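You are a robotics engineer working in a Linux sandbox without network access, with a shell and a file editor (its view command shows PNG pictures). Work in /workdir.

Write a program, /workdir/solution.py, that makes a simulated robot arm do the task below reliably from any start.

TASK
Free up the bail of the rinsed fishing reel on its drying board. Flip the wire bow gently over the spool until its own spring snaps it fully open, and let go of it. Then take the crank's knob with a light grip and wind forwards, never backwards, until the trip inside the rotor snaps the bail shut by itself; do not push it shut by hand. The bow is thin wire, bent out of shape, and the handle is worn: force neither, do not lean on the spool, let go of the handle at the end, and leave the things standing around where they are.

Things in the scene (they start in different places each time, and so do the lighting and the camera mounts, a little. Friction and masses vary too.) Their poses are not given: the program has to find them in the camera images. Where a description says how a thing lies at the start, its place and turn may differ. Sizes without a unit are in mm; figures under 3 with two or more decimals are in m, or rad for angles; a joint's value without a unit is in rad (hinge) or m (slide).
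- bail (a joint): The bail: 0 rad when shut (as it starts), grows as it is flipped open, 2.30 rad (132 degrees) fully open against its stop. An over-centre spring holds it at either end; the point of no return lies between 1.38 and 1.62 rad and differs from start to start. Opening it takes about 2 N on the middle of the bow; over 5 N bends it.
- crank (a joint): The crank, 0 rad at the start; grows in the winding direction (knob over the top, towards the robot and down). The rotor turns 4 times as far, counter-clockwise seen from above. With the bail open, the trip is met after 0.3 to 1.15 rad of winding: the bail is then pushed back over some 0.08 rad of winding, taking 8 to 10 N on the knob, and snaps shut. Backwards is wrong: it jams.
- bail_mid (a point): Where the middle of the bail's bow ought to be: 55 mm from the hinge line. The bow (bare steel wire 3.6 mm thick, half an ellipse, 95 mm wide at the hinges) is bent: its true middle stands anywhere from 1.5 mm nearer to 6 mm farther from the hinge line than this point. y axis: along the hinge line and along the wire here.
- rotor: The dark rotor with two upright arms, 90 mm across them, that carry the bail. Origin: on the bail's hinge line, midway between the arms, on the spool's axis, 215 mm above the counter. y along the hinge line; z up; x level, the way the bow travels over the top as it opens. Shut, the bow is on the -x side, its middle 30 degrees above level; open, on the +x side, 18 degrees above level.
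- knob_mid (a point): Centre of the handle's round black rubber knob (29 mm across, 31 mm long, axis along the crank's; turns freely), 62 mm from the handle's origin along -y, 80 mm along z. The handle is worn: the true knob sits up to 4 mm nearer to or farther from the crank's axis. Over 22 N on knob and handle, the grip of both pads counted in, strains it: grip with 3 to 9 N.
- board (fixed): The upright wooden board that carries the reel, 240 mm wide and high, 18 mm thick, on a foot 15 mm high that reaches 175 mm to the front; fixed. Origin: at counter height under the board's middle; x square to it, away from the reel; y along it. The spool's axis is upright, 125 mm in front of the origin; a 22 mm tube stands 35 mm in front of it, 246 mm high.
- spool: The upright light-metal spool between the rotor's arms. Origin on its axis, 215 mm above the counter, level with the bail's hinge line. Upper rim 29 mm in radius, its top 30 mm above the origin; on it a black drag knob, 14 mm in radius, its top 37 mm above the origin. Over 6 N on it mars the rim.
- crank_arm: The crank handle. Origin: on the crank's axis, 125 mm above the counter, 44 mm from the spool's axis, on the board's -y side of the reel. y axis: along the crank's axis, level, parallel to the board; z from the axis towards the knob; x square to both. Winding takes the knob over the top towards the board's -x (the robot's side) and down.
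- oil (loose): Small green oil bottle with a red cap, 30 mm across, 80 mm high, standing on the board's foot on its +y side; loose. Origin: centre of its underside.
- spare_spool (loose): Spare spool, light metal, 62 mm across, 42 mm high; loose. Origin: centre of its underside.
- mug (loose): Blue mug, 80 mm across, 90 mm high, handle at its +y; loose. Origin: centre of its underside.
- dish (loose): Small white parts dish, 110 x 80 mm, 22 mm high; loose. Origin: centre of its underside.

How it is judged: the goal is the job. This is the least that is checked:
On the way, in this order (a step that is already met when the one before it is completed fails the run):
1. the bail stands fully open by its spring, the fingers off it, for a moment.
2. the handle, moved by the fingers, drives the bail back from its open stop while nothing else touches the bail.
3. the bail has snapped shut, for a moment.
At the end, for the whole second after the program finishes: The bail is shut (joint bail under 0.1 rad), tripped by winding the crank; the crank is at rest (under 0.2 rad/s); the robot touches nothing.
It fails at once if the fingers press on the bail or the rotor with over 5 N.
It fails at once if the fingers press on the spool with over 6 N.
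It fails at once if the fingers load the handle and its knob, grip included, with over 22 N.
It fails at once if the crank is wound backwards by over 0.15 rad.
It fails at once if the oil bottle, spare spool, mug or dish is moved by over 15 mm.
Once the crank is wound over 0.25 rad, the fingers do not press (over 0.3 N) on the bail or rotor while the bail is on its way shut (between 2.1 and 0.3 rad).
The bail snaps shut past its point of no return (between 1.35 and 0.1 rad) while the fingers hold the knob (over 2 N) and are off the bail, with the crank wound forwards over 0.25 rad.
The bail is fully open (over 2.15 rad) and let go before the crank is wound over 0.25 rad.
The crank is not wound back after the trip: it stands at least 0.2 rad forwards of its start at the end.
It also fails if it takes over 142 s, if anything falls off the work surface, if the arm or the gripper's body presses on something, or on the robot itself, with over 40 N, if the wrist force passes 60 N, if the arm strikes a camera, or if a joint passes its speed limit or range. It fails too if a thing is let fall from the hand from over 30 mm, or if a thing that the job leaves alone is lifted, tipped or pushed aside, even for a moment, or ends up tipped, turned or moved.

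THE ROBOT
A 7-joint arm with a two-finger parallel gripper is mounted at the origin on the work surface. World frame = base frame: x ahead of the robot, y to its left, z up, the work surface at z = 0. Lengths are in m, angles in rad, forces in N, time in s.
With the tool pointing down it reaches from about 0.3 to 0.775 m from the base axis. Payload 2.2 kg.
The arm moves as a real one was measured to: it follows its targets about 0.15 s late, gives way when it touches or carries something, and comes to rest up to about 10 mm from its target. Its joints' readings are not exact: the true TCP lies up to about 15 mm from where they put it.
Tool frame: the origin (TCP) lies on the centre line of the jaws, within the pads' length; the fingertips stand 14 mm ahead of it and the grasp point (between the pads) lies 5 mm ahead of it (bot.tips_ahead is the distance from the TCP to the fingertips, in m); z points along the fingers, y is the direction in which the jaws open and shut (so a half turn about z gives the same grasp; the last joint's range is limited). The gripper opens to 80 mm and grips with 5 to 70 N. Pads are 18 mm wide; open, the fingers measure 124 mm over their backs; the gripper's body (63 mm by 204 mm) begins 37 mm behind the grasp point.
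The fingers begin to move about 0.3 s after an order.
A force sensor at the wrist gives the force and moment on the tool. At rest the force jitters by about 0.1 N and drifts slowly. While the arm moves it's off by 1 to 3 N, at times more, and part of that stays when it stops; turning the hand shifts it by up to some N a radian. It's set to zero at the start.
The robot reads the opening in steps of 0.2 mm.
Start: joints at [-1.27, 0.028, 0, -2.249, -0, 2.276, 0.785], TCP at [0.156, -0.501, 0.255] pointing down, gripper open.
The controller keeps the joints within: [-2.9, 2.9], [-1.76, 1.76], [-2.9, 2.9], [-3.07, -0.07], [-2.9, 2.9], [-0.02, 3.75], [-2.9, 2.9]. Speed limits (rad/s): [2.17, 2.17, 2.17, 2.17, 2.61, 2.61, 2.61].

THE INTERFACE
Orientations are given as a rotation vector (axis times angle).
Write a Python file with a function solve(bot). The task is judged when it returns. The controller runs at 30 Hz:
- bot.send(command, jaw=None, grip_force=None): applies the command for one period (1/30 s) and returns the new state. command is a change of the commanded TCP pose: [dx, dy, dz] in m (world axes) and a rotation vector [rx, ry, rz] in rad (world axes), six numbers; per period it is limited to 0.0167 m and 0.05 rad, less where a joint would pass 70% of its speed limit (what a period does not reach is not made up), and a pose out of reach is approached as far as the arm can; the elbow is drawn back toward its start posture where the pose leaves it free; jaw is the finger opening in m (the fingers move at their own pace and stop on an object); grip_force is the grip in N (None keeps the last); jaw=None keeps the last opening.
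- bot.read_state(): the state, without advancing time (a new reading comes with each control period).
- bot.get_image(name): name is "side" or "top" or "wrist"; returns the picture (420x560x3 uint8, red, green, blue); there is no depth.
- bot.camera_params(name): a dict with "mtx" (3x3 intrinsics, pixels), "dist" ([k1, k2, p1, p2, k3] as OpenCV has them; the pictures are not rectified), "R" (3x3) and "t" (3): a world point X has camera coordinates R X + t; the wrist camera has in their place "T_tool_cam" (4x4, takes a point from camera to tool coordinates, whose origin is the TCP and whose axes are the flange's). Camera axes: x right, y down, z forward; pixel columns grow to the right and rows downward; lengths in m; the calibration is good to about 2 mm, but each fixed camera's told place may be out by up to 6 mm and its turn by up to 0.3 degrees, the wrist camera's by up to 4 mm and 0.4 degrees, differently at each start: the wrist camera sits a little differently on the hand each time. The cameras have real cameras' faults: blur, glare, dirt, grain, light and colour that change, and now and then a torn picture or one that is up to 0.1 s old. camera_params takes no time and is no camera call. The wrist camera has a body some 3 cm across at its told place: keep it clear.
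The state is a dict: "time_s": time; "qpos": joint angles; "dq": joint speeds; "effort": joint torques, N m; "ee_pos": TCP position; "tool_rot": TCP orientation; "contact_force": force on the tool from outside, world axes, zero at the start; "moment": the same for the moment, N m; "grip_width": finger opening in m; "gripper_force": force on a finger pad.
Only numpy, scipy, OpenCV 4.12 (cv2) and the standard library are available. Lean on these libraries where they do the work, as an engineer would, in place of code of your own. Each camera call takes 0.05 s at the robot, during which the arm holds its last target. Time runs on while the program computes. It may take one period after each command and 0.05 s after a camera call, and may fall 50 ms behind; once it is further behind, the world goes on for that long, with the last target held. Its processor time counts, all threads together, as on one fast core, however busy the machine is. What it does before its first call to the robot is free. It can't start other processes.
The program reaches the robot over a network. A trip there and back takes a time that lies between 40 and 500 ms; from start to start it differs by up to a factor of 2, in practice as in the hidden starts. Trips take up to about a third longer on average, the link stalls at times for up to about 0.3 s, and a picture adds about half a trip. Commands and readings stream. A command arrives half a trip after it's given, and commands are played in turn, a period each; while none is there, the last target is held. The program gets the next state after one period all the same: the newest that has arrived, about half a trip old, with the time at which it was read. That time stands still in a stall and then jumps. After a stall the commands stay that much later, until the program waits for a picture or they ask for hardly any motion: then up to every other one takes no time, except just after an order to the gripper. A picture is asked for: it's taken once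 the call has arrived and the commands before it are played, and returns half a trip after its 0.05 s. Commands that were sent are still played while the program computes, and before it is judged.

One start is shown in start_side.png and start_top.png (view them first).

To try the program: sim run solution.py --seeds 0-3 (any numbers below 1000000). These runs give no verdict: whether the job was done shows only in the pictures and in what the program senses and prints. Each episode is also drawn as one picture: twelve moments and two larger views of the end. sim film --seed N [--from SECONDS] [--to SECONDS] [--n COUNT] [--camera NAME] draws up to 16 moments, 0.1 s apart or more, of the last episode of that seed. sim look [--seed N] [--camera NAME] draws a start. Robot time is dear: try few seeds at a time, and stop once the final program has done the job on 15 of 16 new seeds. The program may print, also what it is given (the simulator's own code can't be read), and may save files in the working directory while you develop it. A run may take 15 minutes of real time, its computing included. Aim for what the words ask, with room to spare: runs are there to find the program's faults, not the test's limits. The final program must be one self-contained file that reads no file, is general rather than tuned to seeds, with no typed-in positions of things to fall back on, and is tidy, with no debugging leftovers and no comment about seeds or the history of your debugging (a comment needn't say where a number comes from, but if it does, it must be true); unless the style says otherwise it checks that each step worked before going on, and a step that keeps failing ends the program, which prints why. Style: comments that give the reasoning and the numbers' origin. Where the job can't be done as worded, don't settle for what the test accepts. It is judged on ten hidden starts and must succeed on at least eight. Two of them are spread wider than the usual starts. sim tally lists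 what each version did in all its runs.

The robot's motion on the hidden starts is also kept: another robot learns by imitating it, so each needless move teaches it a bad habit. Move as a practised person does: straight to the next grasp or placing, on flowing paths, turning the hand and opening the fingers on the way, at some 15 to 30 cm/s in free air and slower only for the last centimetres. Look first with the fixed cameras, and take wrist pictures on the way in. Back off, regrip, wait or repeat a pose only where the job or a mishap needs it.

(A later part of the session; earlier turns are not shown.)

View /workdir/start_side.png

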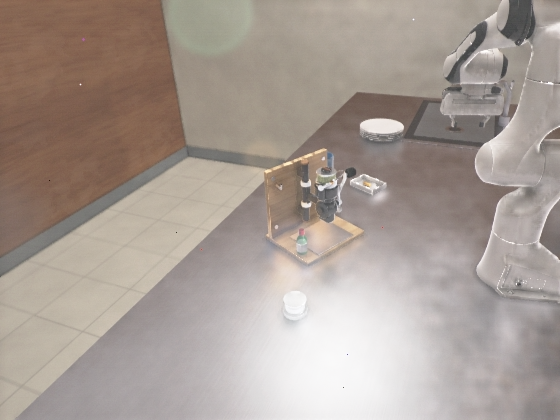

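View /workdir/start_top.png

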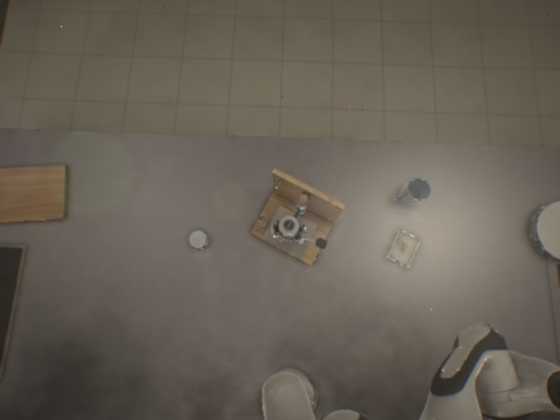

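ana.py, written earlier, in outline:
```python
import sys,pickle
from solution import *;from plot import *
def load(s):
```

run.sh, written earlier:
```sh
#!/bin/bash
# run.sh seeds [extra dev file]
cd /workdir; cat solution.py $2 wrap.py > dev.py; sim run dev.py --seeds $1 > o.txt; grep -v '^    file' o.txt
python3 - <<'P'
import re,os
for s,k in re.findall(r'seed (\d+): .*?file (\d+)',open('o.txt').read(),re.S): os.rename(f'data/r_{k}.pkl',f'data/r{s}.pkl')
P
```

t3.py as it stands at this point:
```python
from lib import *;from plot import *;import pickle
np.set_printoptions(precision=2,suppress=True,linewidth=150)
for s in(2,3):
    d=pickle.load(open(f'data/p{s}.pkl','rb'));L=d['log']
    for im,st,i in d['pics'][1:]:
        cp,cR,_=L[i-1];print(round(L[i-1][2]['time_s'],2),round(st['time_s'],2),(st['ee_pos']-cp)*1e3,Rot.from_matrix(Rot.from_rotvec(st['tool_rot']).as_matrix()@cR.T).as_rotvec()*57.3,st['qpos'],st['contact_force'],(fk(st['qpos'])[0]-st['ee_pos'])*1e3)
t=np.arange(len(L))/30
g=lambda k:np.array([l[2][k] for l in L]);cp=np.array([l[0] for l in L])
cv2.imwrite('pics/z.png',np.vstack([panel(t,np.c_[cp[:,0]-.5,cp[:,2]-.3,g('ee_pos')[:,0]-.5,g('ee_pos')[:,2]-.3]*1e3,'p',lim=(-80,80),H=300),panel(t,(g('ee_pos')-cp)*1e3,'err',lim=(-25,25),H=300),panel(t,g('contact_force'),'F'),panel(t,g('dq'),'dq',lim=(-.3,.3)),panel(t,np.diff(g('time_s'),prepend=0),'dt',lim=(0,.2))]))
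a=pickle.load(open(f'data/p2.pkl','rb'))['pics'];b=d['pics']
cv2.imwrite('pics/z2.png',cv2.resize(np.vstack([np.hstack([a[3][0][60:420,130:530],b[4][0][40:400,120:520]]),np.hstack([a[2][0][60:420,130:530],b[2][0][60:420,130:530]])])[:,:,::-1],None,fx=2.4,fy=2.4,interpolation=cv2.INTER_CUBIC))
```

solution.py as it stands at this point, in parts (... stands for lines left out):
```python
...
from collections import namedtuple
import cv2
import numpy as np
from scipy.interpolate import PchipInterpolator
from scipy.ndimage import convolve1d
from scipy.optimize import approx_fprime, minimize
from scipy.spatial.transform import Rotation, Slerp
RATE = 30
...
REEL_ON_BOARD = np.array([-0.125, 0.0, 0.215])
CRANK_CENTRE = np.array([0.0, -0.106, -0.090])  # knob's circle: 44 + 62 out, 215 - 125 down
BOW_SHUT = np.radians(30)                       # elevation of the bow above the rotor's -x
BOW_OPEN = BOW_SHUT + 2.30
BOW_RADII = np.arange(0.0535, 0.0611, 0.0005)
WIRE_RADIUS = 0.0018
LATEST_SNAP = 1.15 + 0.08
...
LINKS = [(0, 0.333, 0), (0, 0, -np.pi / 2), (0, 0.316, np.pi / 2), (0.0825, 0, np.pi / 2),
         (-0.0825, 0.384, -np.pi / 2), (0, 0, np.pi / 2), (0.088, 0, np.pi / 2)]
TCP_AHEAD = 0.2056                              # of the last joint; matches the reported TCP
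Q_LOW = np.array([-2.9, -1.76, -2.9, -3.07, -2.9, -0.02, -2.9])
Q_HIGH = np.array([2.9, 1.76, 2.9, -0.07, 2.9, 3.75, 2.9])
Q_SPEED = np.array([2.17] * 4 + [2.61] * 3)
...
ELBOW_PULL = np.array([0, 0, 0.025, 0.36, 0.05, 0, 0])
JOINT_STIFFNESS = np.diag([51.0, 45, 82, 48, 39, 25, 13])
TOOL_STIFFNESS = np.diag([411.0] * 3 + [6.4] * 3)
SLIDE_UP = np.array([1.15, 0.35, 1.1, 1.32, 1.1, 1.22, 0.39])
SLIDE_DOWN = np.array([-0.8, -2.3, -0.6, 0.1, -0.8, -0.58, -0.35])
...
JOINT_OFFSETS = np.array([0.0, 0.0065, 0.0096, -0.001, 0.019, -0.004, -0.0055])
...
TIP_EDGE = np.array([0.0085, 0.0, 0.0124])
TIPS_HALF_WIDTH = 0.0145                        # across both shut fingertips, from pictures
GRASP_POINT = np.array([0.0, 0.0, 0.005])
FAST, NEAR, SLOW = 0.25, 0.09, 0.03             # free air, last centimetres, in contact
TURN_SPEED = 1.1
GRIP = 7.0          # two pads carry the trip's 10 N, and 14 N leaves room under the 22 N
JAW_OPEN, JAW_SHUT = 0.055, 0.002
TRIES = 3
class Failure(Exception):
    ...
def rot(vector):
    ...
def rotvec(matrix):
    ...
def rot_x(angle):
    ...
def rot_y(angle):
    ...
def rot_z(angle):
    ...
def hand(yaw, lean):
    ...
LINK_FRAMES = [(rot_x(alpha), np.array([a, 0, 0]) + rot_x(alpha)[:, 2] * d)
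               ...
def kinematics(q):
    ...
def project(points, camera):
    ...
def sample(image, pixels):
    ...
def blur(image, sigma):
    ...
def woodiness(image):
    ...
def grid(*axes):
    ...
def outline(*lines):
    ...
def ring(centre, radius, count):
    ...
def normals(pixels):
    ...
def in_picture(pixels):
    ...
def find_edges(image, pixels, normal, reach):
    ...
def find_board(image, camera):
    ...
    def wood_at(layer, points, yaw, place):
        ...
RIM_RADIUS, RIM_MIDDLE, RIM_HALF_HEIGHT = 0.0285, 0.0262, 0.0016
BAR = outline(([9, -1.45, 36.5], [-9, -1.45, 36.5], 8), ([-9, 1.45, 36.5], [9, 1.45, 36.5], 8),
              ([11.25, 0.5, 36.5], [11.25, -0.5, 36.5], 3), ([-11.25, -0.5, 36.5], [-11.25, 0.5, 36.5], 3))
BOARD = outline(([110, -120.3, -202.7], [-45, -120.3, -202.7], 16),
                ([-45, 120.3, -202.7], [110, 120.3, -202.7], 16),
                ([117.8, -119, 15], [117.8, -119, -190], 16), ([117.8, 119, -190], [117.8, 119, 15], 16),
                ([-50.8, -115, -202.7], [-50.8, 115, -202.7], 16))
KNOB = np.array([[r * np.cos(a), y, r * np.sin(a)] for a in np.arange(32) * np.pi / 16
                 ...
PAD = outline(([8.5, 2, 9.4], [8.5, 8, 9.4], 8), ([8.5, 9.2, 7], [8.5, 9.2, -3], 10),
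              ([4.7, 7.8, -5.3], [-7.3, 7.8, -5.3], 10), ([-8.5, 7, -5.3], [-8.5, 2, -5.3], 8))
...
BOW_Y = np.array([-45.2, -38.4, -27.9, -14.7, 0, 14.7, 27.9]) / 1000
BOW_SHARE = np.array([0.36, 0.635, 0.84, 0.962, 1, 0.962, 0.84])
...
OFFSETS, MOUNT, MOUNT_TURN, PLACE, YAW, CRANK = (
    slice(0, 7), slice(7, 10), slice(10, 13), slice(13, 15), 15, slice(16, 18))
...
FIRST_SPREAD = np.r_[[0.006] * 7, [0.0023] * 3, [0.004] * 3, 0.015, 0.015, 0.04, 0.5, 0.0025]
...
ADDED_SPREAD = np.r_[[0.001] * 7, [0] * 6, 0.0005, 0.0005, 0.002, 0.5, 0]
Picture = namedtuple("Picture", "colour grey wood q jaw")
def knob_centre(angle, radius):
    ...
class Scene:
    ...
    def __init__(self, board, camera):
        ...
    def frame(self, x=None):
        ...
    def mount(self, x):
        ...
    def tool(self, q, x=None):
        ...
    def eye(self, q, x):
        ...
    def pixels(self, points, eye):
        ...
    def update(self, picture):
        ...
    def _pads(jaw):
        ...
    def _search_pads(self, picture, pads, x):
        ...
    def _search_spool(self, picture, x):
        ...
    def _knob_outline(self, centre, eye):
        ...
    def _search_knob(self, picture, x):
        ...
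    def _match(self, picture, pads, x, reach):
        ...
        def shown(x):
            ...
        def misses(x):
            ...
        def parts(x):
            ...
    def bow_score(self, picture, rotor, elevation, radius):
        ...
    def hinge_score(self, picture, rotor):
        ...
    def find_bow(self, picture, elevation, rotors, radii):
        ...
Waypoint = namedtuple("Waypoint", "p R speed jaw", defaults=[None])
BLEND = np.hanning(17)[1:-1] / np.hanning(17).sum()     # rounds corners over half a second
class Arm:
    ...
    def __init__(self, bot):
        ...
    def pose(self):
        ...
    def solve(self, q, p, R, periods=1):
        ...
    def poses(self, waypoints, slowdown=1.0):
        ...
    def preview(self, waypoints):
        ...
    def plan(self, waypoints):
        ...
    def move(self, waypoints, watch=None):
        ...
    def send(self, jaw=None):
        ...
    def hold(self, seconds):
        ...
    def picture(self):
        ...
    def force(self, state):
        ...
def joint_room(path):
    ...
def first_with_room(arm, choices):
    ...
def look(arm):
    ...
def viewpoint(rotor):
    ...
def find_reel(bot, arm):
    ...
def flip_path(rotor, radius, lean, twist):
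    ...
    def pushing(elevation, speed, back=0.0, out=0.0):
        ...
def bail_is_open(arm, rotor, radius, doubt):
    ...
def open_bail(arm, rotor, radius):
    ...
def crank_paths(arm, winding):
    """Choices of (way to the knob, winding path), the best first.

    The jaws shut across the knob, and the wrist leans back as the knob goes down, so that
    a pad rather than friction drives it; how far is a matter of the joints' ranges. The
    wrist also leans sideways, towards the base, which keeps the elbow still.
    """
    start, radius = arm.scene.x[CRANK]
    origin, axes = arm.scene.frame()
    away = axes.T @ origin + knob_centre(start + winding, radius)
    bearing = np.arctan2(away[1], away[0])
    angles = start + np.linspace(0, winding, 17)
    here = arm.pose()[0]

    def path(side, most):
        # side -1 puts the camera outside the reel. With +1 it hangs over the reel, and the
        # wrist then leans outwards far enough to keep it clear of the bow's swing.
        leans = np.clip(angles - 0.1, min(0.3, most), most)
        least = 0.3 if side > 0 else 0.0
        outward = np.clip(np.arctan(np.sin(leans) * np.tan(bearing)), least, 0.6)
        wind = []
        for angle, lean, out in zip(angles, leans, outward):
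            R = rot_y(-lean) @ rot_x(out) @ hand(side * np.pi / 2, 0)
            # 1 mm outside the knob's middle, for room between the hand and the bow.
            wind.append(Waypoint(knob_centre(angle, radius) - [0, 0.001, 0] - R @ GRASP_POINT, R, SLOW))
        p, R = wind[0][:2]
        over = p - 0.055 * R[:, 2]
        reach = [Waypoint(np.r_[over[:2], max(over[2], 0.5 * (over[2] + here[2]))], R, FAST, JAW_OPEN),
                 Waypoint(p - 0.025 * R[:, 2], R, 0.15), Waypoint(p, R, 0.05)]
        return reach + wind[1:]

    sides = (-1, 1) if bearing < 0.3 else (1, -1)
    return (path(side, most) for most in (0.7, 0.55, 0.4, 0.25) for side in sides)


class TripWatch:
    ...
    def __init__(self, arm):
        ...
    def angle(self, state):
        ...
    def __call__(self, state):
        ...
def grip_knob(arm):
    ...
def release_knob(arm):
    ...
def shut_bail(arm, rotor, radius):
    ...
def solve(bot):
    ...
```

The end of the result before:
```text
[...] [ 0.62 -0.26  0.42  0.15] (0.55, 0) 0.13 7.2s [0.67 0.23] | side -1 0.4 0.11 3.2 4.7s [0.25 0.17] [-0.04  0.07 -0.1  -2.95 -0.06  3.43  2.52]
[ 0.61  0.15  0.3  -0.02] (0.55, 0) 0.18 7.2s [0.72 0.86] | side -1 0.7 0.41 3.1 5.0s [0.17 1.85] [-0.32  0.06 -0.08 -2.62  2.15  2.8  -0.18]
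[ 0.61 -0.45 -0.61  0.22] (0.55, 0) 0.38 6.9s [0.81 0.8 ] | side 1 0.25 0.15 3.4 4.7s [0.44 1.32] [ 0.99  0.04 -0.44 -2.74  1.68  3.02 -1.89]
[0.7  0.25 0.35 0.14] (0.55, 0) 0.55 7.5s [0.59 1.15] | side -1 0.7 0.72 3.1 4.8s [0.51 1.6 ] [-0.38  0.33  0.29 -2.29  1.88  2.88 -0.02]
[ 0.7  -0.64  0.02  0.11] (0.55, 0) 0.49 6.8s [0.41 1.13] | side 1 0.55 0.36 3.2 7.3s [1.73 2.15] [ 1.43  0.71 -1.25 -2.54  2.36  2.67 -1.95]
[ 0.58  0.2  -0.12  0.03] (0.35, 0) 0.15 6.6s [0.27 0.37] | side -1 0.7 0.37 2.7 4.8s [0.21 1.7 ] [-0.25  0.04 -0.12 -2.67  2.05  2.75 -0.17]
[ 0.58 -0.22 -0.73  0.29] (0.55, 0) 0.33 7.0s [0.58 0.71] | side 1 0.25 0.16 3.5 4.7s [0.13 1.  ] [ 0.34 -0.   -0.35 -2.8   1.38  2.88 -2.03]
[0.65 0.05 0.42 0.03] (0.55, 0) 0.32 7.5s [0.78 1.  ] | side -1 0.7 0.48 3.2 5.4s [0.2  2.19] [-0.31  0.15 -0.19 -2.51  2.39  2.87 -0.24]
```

```bash
cd /workdir; cat > mu.py <<'E'

def dev(bot):
    arm=Arm(bot);find_reel(bot,arm)
    a,r=arm.scene.x[CRANK];R=rot_y(-a)@hand(-np.pi/2,0);p=knob_centre(a,r)-R@GRASP_POINT
    arm.move([Waypoint(p-.09*R[:,2],R,.2),Waypoint(p-.025*R[:,2],R,.15),Waypoint(p+.003*R[:,2],R,.04)])
    print('grip',grip_knob(arm),arm.state['grip_width'],arm.state['gripper_force']);arm.hold(.5);f0=arm.force(arm.state);o=[]
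    def w(s):
        o.append(((arm.scene.tool(s['qpos'])[0]-p)@-R[:,2]*1e3,(arm.force(s)-f0)@R[:,2],s['grip_width']*1e3,s['gripper_force']));return o[-1][0]>6
    arm.move([Waypoint(p-.042*R[:,2],R,.012)],w)
    o=np.array(o);o=o[:len(o)//8*8].reshape(-1,8,4).mean(1).round(1)
    for k in range(4): print(o[:,k].tolist())
    arm.send(.055);arm.hold(.6)
E
./run.sh 2-4 mu.py | grep -v bow
```

```text
seed 2: ran (13.45 s, 0.18 s of it while the program computed)
  peaks (forces smoothed over 0.04 s; joint_speed as a share of its limit): {'wrist_N': 12.54, 'joint_speed': 0.32}
  printed:
    grip True 0.027944999999999998 7.000544511247426
    [-4.3, -4.4, -4.1, -3.4, -2.9, -2.4, -1.7, 0.4, 3.7]
    [-0.2, -0.4, 1.2, 4.7, 7.4, 10.1, 12.4, 12.5, 12.3]
    [27.9, 27.9, 27.9, 27.9, 27.9, 27.9, 27.9, 27.9, 27.9]
    [7.0, 7.0, 7.0, 7.0, 7.0, 7.0, 7.0, 7.0, 7.0]
seed 3: ran (13.08 s, 0.18 s of it while the program computed)
  peaks (forces smoothed over 0.04 s; joint_speed as a share of its limit): {'wrist_N': 18.09, 'joint_speed': 0.32}
  printed:
    grip False 0.02277 5.856836453483538
    []
    []
    []
    []
seed 4: ran (13.86 s, 0.17 s of it while the program computed)
  peaks (forces smoothed over 0.04 s; joint_speed as a share of its limit): {'wrist_N': 12.51, 'joint_speed': 0.35}
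  printed:
    grip True 0.027944999999999998 6.999853945453651
    [-3.6, -3.6, -3.6, -3.1, -2.5, -2.1, -1.5, 0.1, 3.3]
    [-0.1, -0.2, -0.1, 3.1, 6.4, 8.9, 11.0, 11.3, 11.4]
    [27.9, 27.9, 27.9, 27.9, 27.9, 27.9, 27.9, 27.9, 27.9]
    [7.0, 7.0, 7.0, 7.0, 7.0, 7.0, 7.0, 7.0, 7.0]
seed 2 drawn, picture: /workdir/pics/film_26_2.png
seed 3 drawn, picture: /workdir/pics/film_26_3.png
seed 4 drawn, picture: /workdir/pics/film_26_4.png
3 run
```

View /workdir/pics/film_26_3.png

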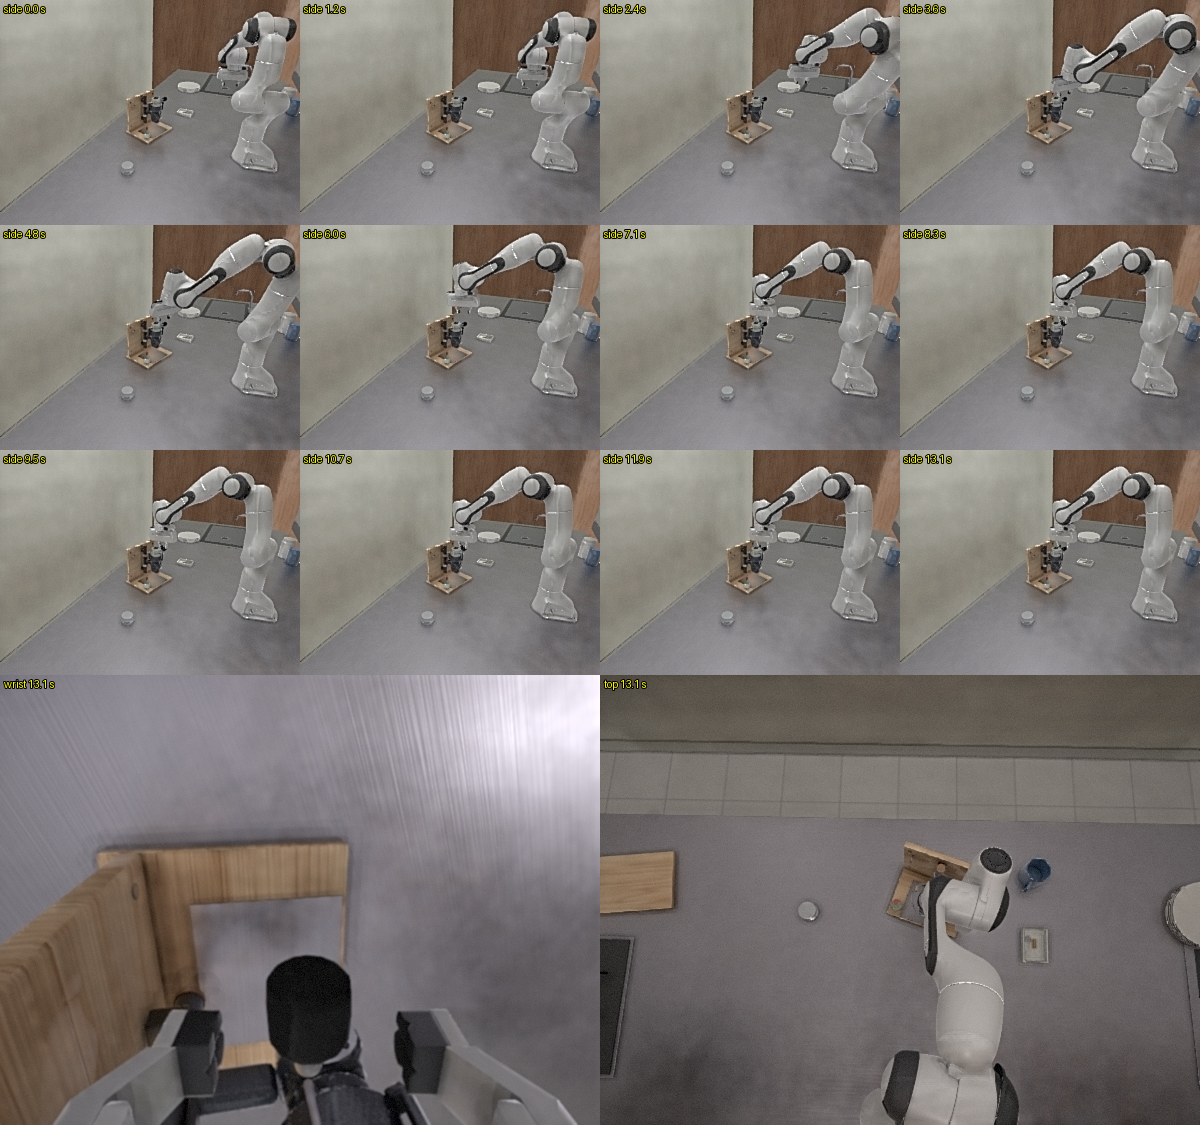

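```bash
cd /workdir; sed -i 's/^GRIP = 7.0 .*/GRIP = 8.0/; s/for most in (0.7, 0.55, 0.4, 0.25) for/for most in (0.3, 0.25) for/' solution.py
cat > anaw.py <<'E'
from ana import *
def windinfo(s):
    d,L,sc,M,P=load(s);j=[i for i,l in enumerate(L) if l[1]==.015][0];a=j-40;e=[i for i,l in enumerate(L) if l[1] and i>j][0];b=min(len(L),e+45)
    g=lambda X:np.array([p+r@GRASP_POINT-CRANK_CENTRE for p,r in X[a:b]]);m,pl=g(M),g(P);ang=np.arctan2(-m[:,0],m[:,2]);x=L[j][4]
    F=np.array([rot_z(l[4][YAW]).T@l[2]['contact_force'] for l in L[a:b]]);F-=F[38:48].mean(0)
    Ft=F[:,0]*np.cos(ang)+F[:,2]*np.sin(ang);Fr=-F[:,0]*np.sin(ang)+F[:,2]*np.cos(ang);t=np.arange(b-a)/30
    w=np.array([[l[2]['grip_width']*1e3-28,l[2]['gripper_force']] for l in L[a:b]]);Fs=convolve1d(np.c_[Ft,Fr,F[:,1]],np.ones(3)/3,axis=0);k=Fs[:,0].argmax()
    lean=np.arctan2(M[a+k][1][0,2],-M[a+k][1][2,2]);Q=np.array([l[2]['qpos'] for l in L]);V=np.array([l[3] for l in L])
    print(f'seed {s} side {np.sign(M[j][1][1,0]):.0f} start {x[16]:.2f} r {x[17]*1e3:.1f} trip at {ang[k]-x[16]:.2f} lean {lean:.2f} theta {ang[k]-lean:.2f} F',Fs[k],f'maxF {np.linalg.norm(Fs,axis=1).max():.1f} grip {w[40:e-a,1].max():.1f} end {ang[e-a]-x[16]:.2f} knob after {d["x"][16]-x[16]:.2f} room {joint_room(Q):.2f} qerr',abs(Q[e+10]-V[e]).max().round(2),'off at grip',(m[52]-pl[52])*1e3)
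    return np.hstack([panel(t,np.c_[Ft,Fr,F[:,1]],f'{s} Ft Fr Fy',620,260,(-8,14)),panel(t,np.c_[ang,np.arctan2(-pl[:,0],pl[:,2])],'angle',500,260,(-.4,1.9)),panel(t,np.c_[w,(np.hypot(m[:,0],m[:,2])-x[17])*1e3,m[:,1]*1e3],'w-28 grip dr y',620,260,(-8,12))])
if __name__=='__main__': cv2.imwrite('pics/z.png',np.vstack([windinfo(int(s)) for s in sys.argv[1:]]))
E
./run.sh 2-5 | cut -c1-230; python3 anaw.py 2 3 4 5
```

View /workdir/pics/z.png

```text
seed 2: ran (24.15 s, 0.42 s of it while the program computed)
  peaks (forces smoothed over 0.04 s; joint_speed as a share of its limit): {'wrist_N': 9.7, 'joint_speed': 0.5}
  printed:
    bow 0.66628045 -0.20999999999999885 0.056 [0.09537498 0.08391913] {'rim': np.float64(0.8055555555555556), 'bar': np.float64(1.0), 'board': np.float64(0.625), 'knob': np.float64(0.95), 'pads': np.float64(1.0)}
    shut (np.float32(0.25105593), np.float64(-0.20999999999999885), np.float64(0.056)) open (np.float32(0.8820956), np.float64(-0.20999999999999885), np.float64(0.056)) [0.09326397 0.08377677] {'rim': np.float64(0.7638888888888888
    wind True tripped 9.010248115011464 0.9041138702388811
    shut (np.float32(0.71178794), np.float64(4.539975293241118), np.float64(0.054)) open (np.float32(0.3892418), np.float64(4.539975293241118), np.float64(0.055)) [1.23575779 0.08383878] {'rim': np.float64(0.6944444444444444), 'ba
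    Done: the bail was opened, and winding has tripped it shut.
seed 3: ran (25.65 s, 0.41 s of it while the program computed)
  peaks (forces smoothed over 0.04 s; joint_speed as a share of its limit): {'wrist_N': 10.49, 'joint_speed': 0.51}
  printed:
    bow 0.548655 -0.7199999999999993 0.059500000000000004 [-0.20351505  0.0805935 ] {'rim': np.float64(0.6944444444444444), 'bar': np.float64(1.0), 'board': np.float64(0.5875), 'knob': np.float64(0.95), 'pads': np.float64(0.958333
    shut (np.float32(0.04962681), np.float64(-0.7199999999999993), np.float64(0.061500000000000006)) open (np.float32(0.6144127), np.float64(-0.7199999999999993), np.float64(0.059500000000000004)) [-0.2079958   0.08056385] {'rim':
    wind True tripped 9.674872236938398 1.276386133782257
    shut (np.float32(0.5776146), np.float64(5.79432329764639), np.float64(0.059500000000000004)) open (np.float32(0.45569298), np.float64(5.79432329764639), np.float64(0.061500000000000006)) [1.32308502 0.08048621] {'rim': np.floa
    Done: the bail was opened, and winding has tripped it shut.
seed 4: ran (25.46 s, 0.41 s of it while the program computed)
  peaks (forces smoothed over 0.04 s; joint_speed as a share of its limit): {'wrist_N': 10.6, 'joint_speed': 0.49}
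  printed:
    bow 0.7003115 0.27000000000000157 0.057 [-0.02302751  0.07918962] {'rim': np.float64(0.8472222222222222), 'bar': np.float64(1.0), 'board': np.float64(0.7125), 'knob': np.float64(0.95), 'pads': np.float64(0.9027777777777778)}
    shut (np.float32(0.19040138), np.float64(0.27000000000000157), np.float64(0.059000000000000004)) open (np.float32(0.9539711), np.float64(0.3000000000000016), np.float64(0.057)) [-0.01566771  0.07916926] {'rim': np.float64(0.77
    wind True tripped 10.675550007719512 0.9953490921158501
    shut (np.float32(0.5865627), np.float64(5.7877877074146555), np.float64(0.057)) open (np.float32(0.47789395), np.float64(5.7877877074146555), np.float64(0.056)) [1.30377922 0.07915605] {'rim': np.float64(0.9305555555555556), '
    Done: the bail was opened, and winding has tripped it shut.
seed 5: ran (25.24 s, 0.42 s of it while the program computed)
  peaks (forces smoothed over 0.04 s; joint_speed as a share of its limit): {'wrist_N': 10.04, 'joint_speed': 0.5}
  printed:
    bow 0.55539656 0.09000000000000141 0.059000000000000004 [0.08580255 0.08258225] {'rim': np.float64(0.8472222222222222), 'bar': np.float64(1.0), 'board': np.float64(0.6875), 'knob': np.float64(0.925), 'pads': np.float64(0.94444
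    shut (np.float32(0.13764745), np.float64(0.09000000000000141), np.float64(0.060000000000000005)) open (np.float32(0.8032605), np.float64(0.09000000000000141), np.float64(0.059000000000000004)) [0.0848646  0.08252296] {'rim': n
    wind True tripped 10.207128568958076 0.7713654329678464
    shut (np.float32(0.76035255), np.float64(4.286501290915928), np.float64(0.058)) open (np.float32(0.16919057), np.float64(4.286501290915928), np.float64(0.057)) [1.14148992 0.08275638] {'rim': np.float64(0.9027777777777778), 'b
    Done: the bail was opened, and winding has tripped it shut.
seed 2 drawn, picture: /workdir/pics/film_30_2.png
seed 3 drawn, picture: /workdir/pics/film_30_3.png
seed 4 drawn, picture: /workdir/pics/film_30_4.png
seed 5 drawn, picture: /workdir/pics/film_30_5.png
4 run
seed 2 side -1 start 0.09 r 83.8 trip at 0.74 lean 0.33 theta 0.51 F [9.53 1.08 0.55] maxF 9.6 grip 8.3 end 0.94 knob after 1.14 room 0.36 qerr 0.03 off at grip [-1.33  1.08 -1.14]
seed 3 side -1 start -0.21 r 80.6 trip at 1.04 lean 0.33 theta 0.50 F [10.22  2.08 -0.76] maxF 10.5 grip 8.2 end 1.30 knob after 1.53 room 0.30 qerr 0.03 off at grip [-2.09 -0.29 -0.3 ]
seed 4 side -1 start -0.02 r 79.2 trip at 0.77 lean 0.33 theta 0.43 F [10.81  1.92  0.82] maxF 11.2 grip 8.0 end 1.08 knob after 1.32 room 0.13 qerr 0.03 off at grip [-2.15  2.52 -0.07]
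seed 5 side 1 start 0.08 r 82.5 trip at 0.62 lean 0.34 theta 0.36 F [ 9.96  1.83 -1.1 ] maxF 10.2 grip 8.0 end 0.84 knob after 1.06 room 0.28 qerr 0.09 off at grip [-1.18 -2.51  0.82]
```

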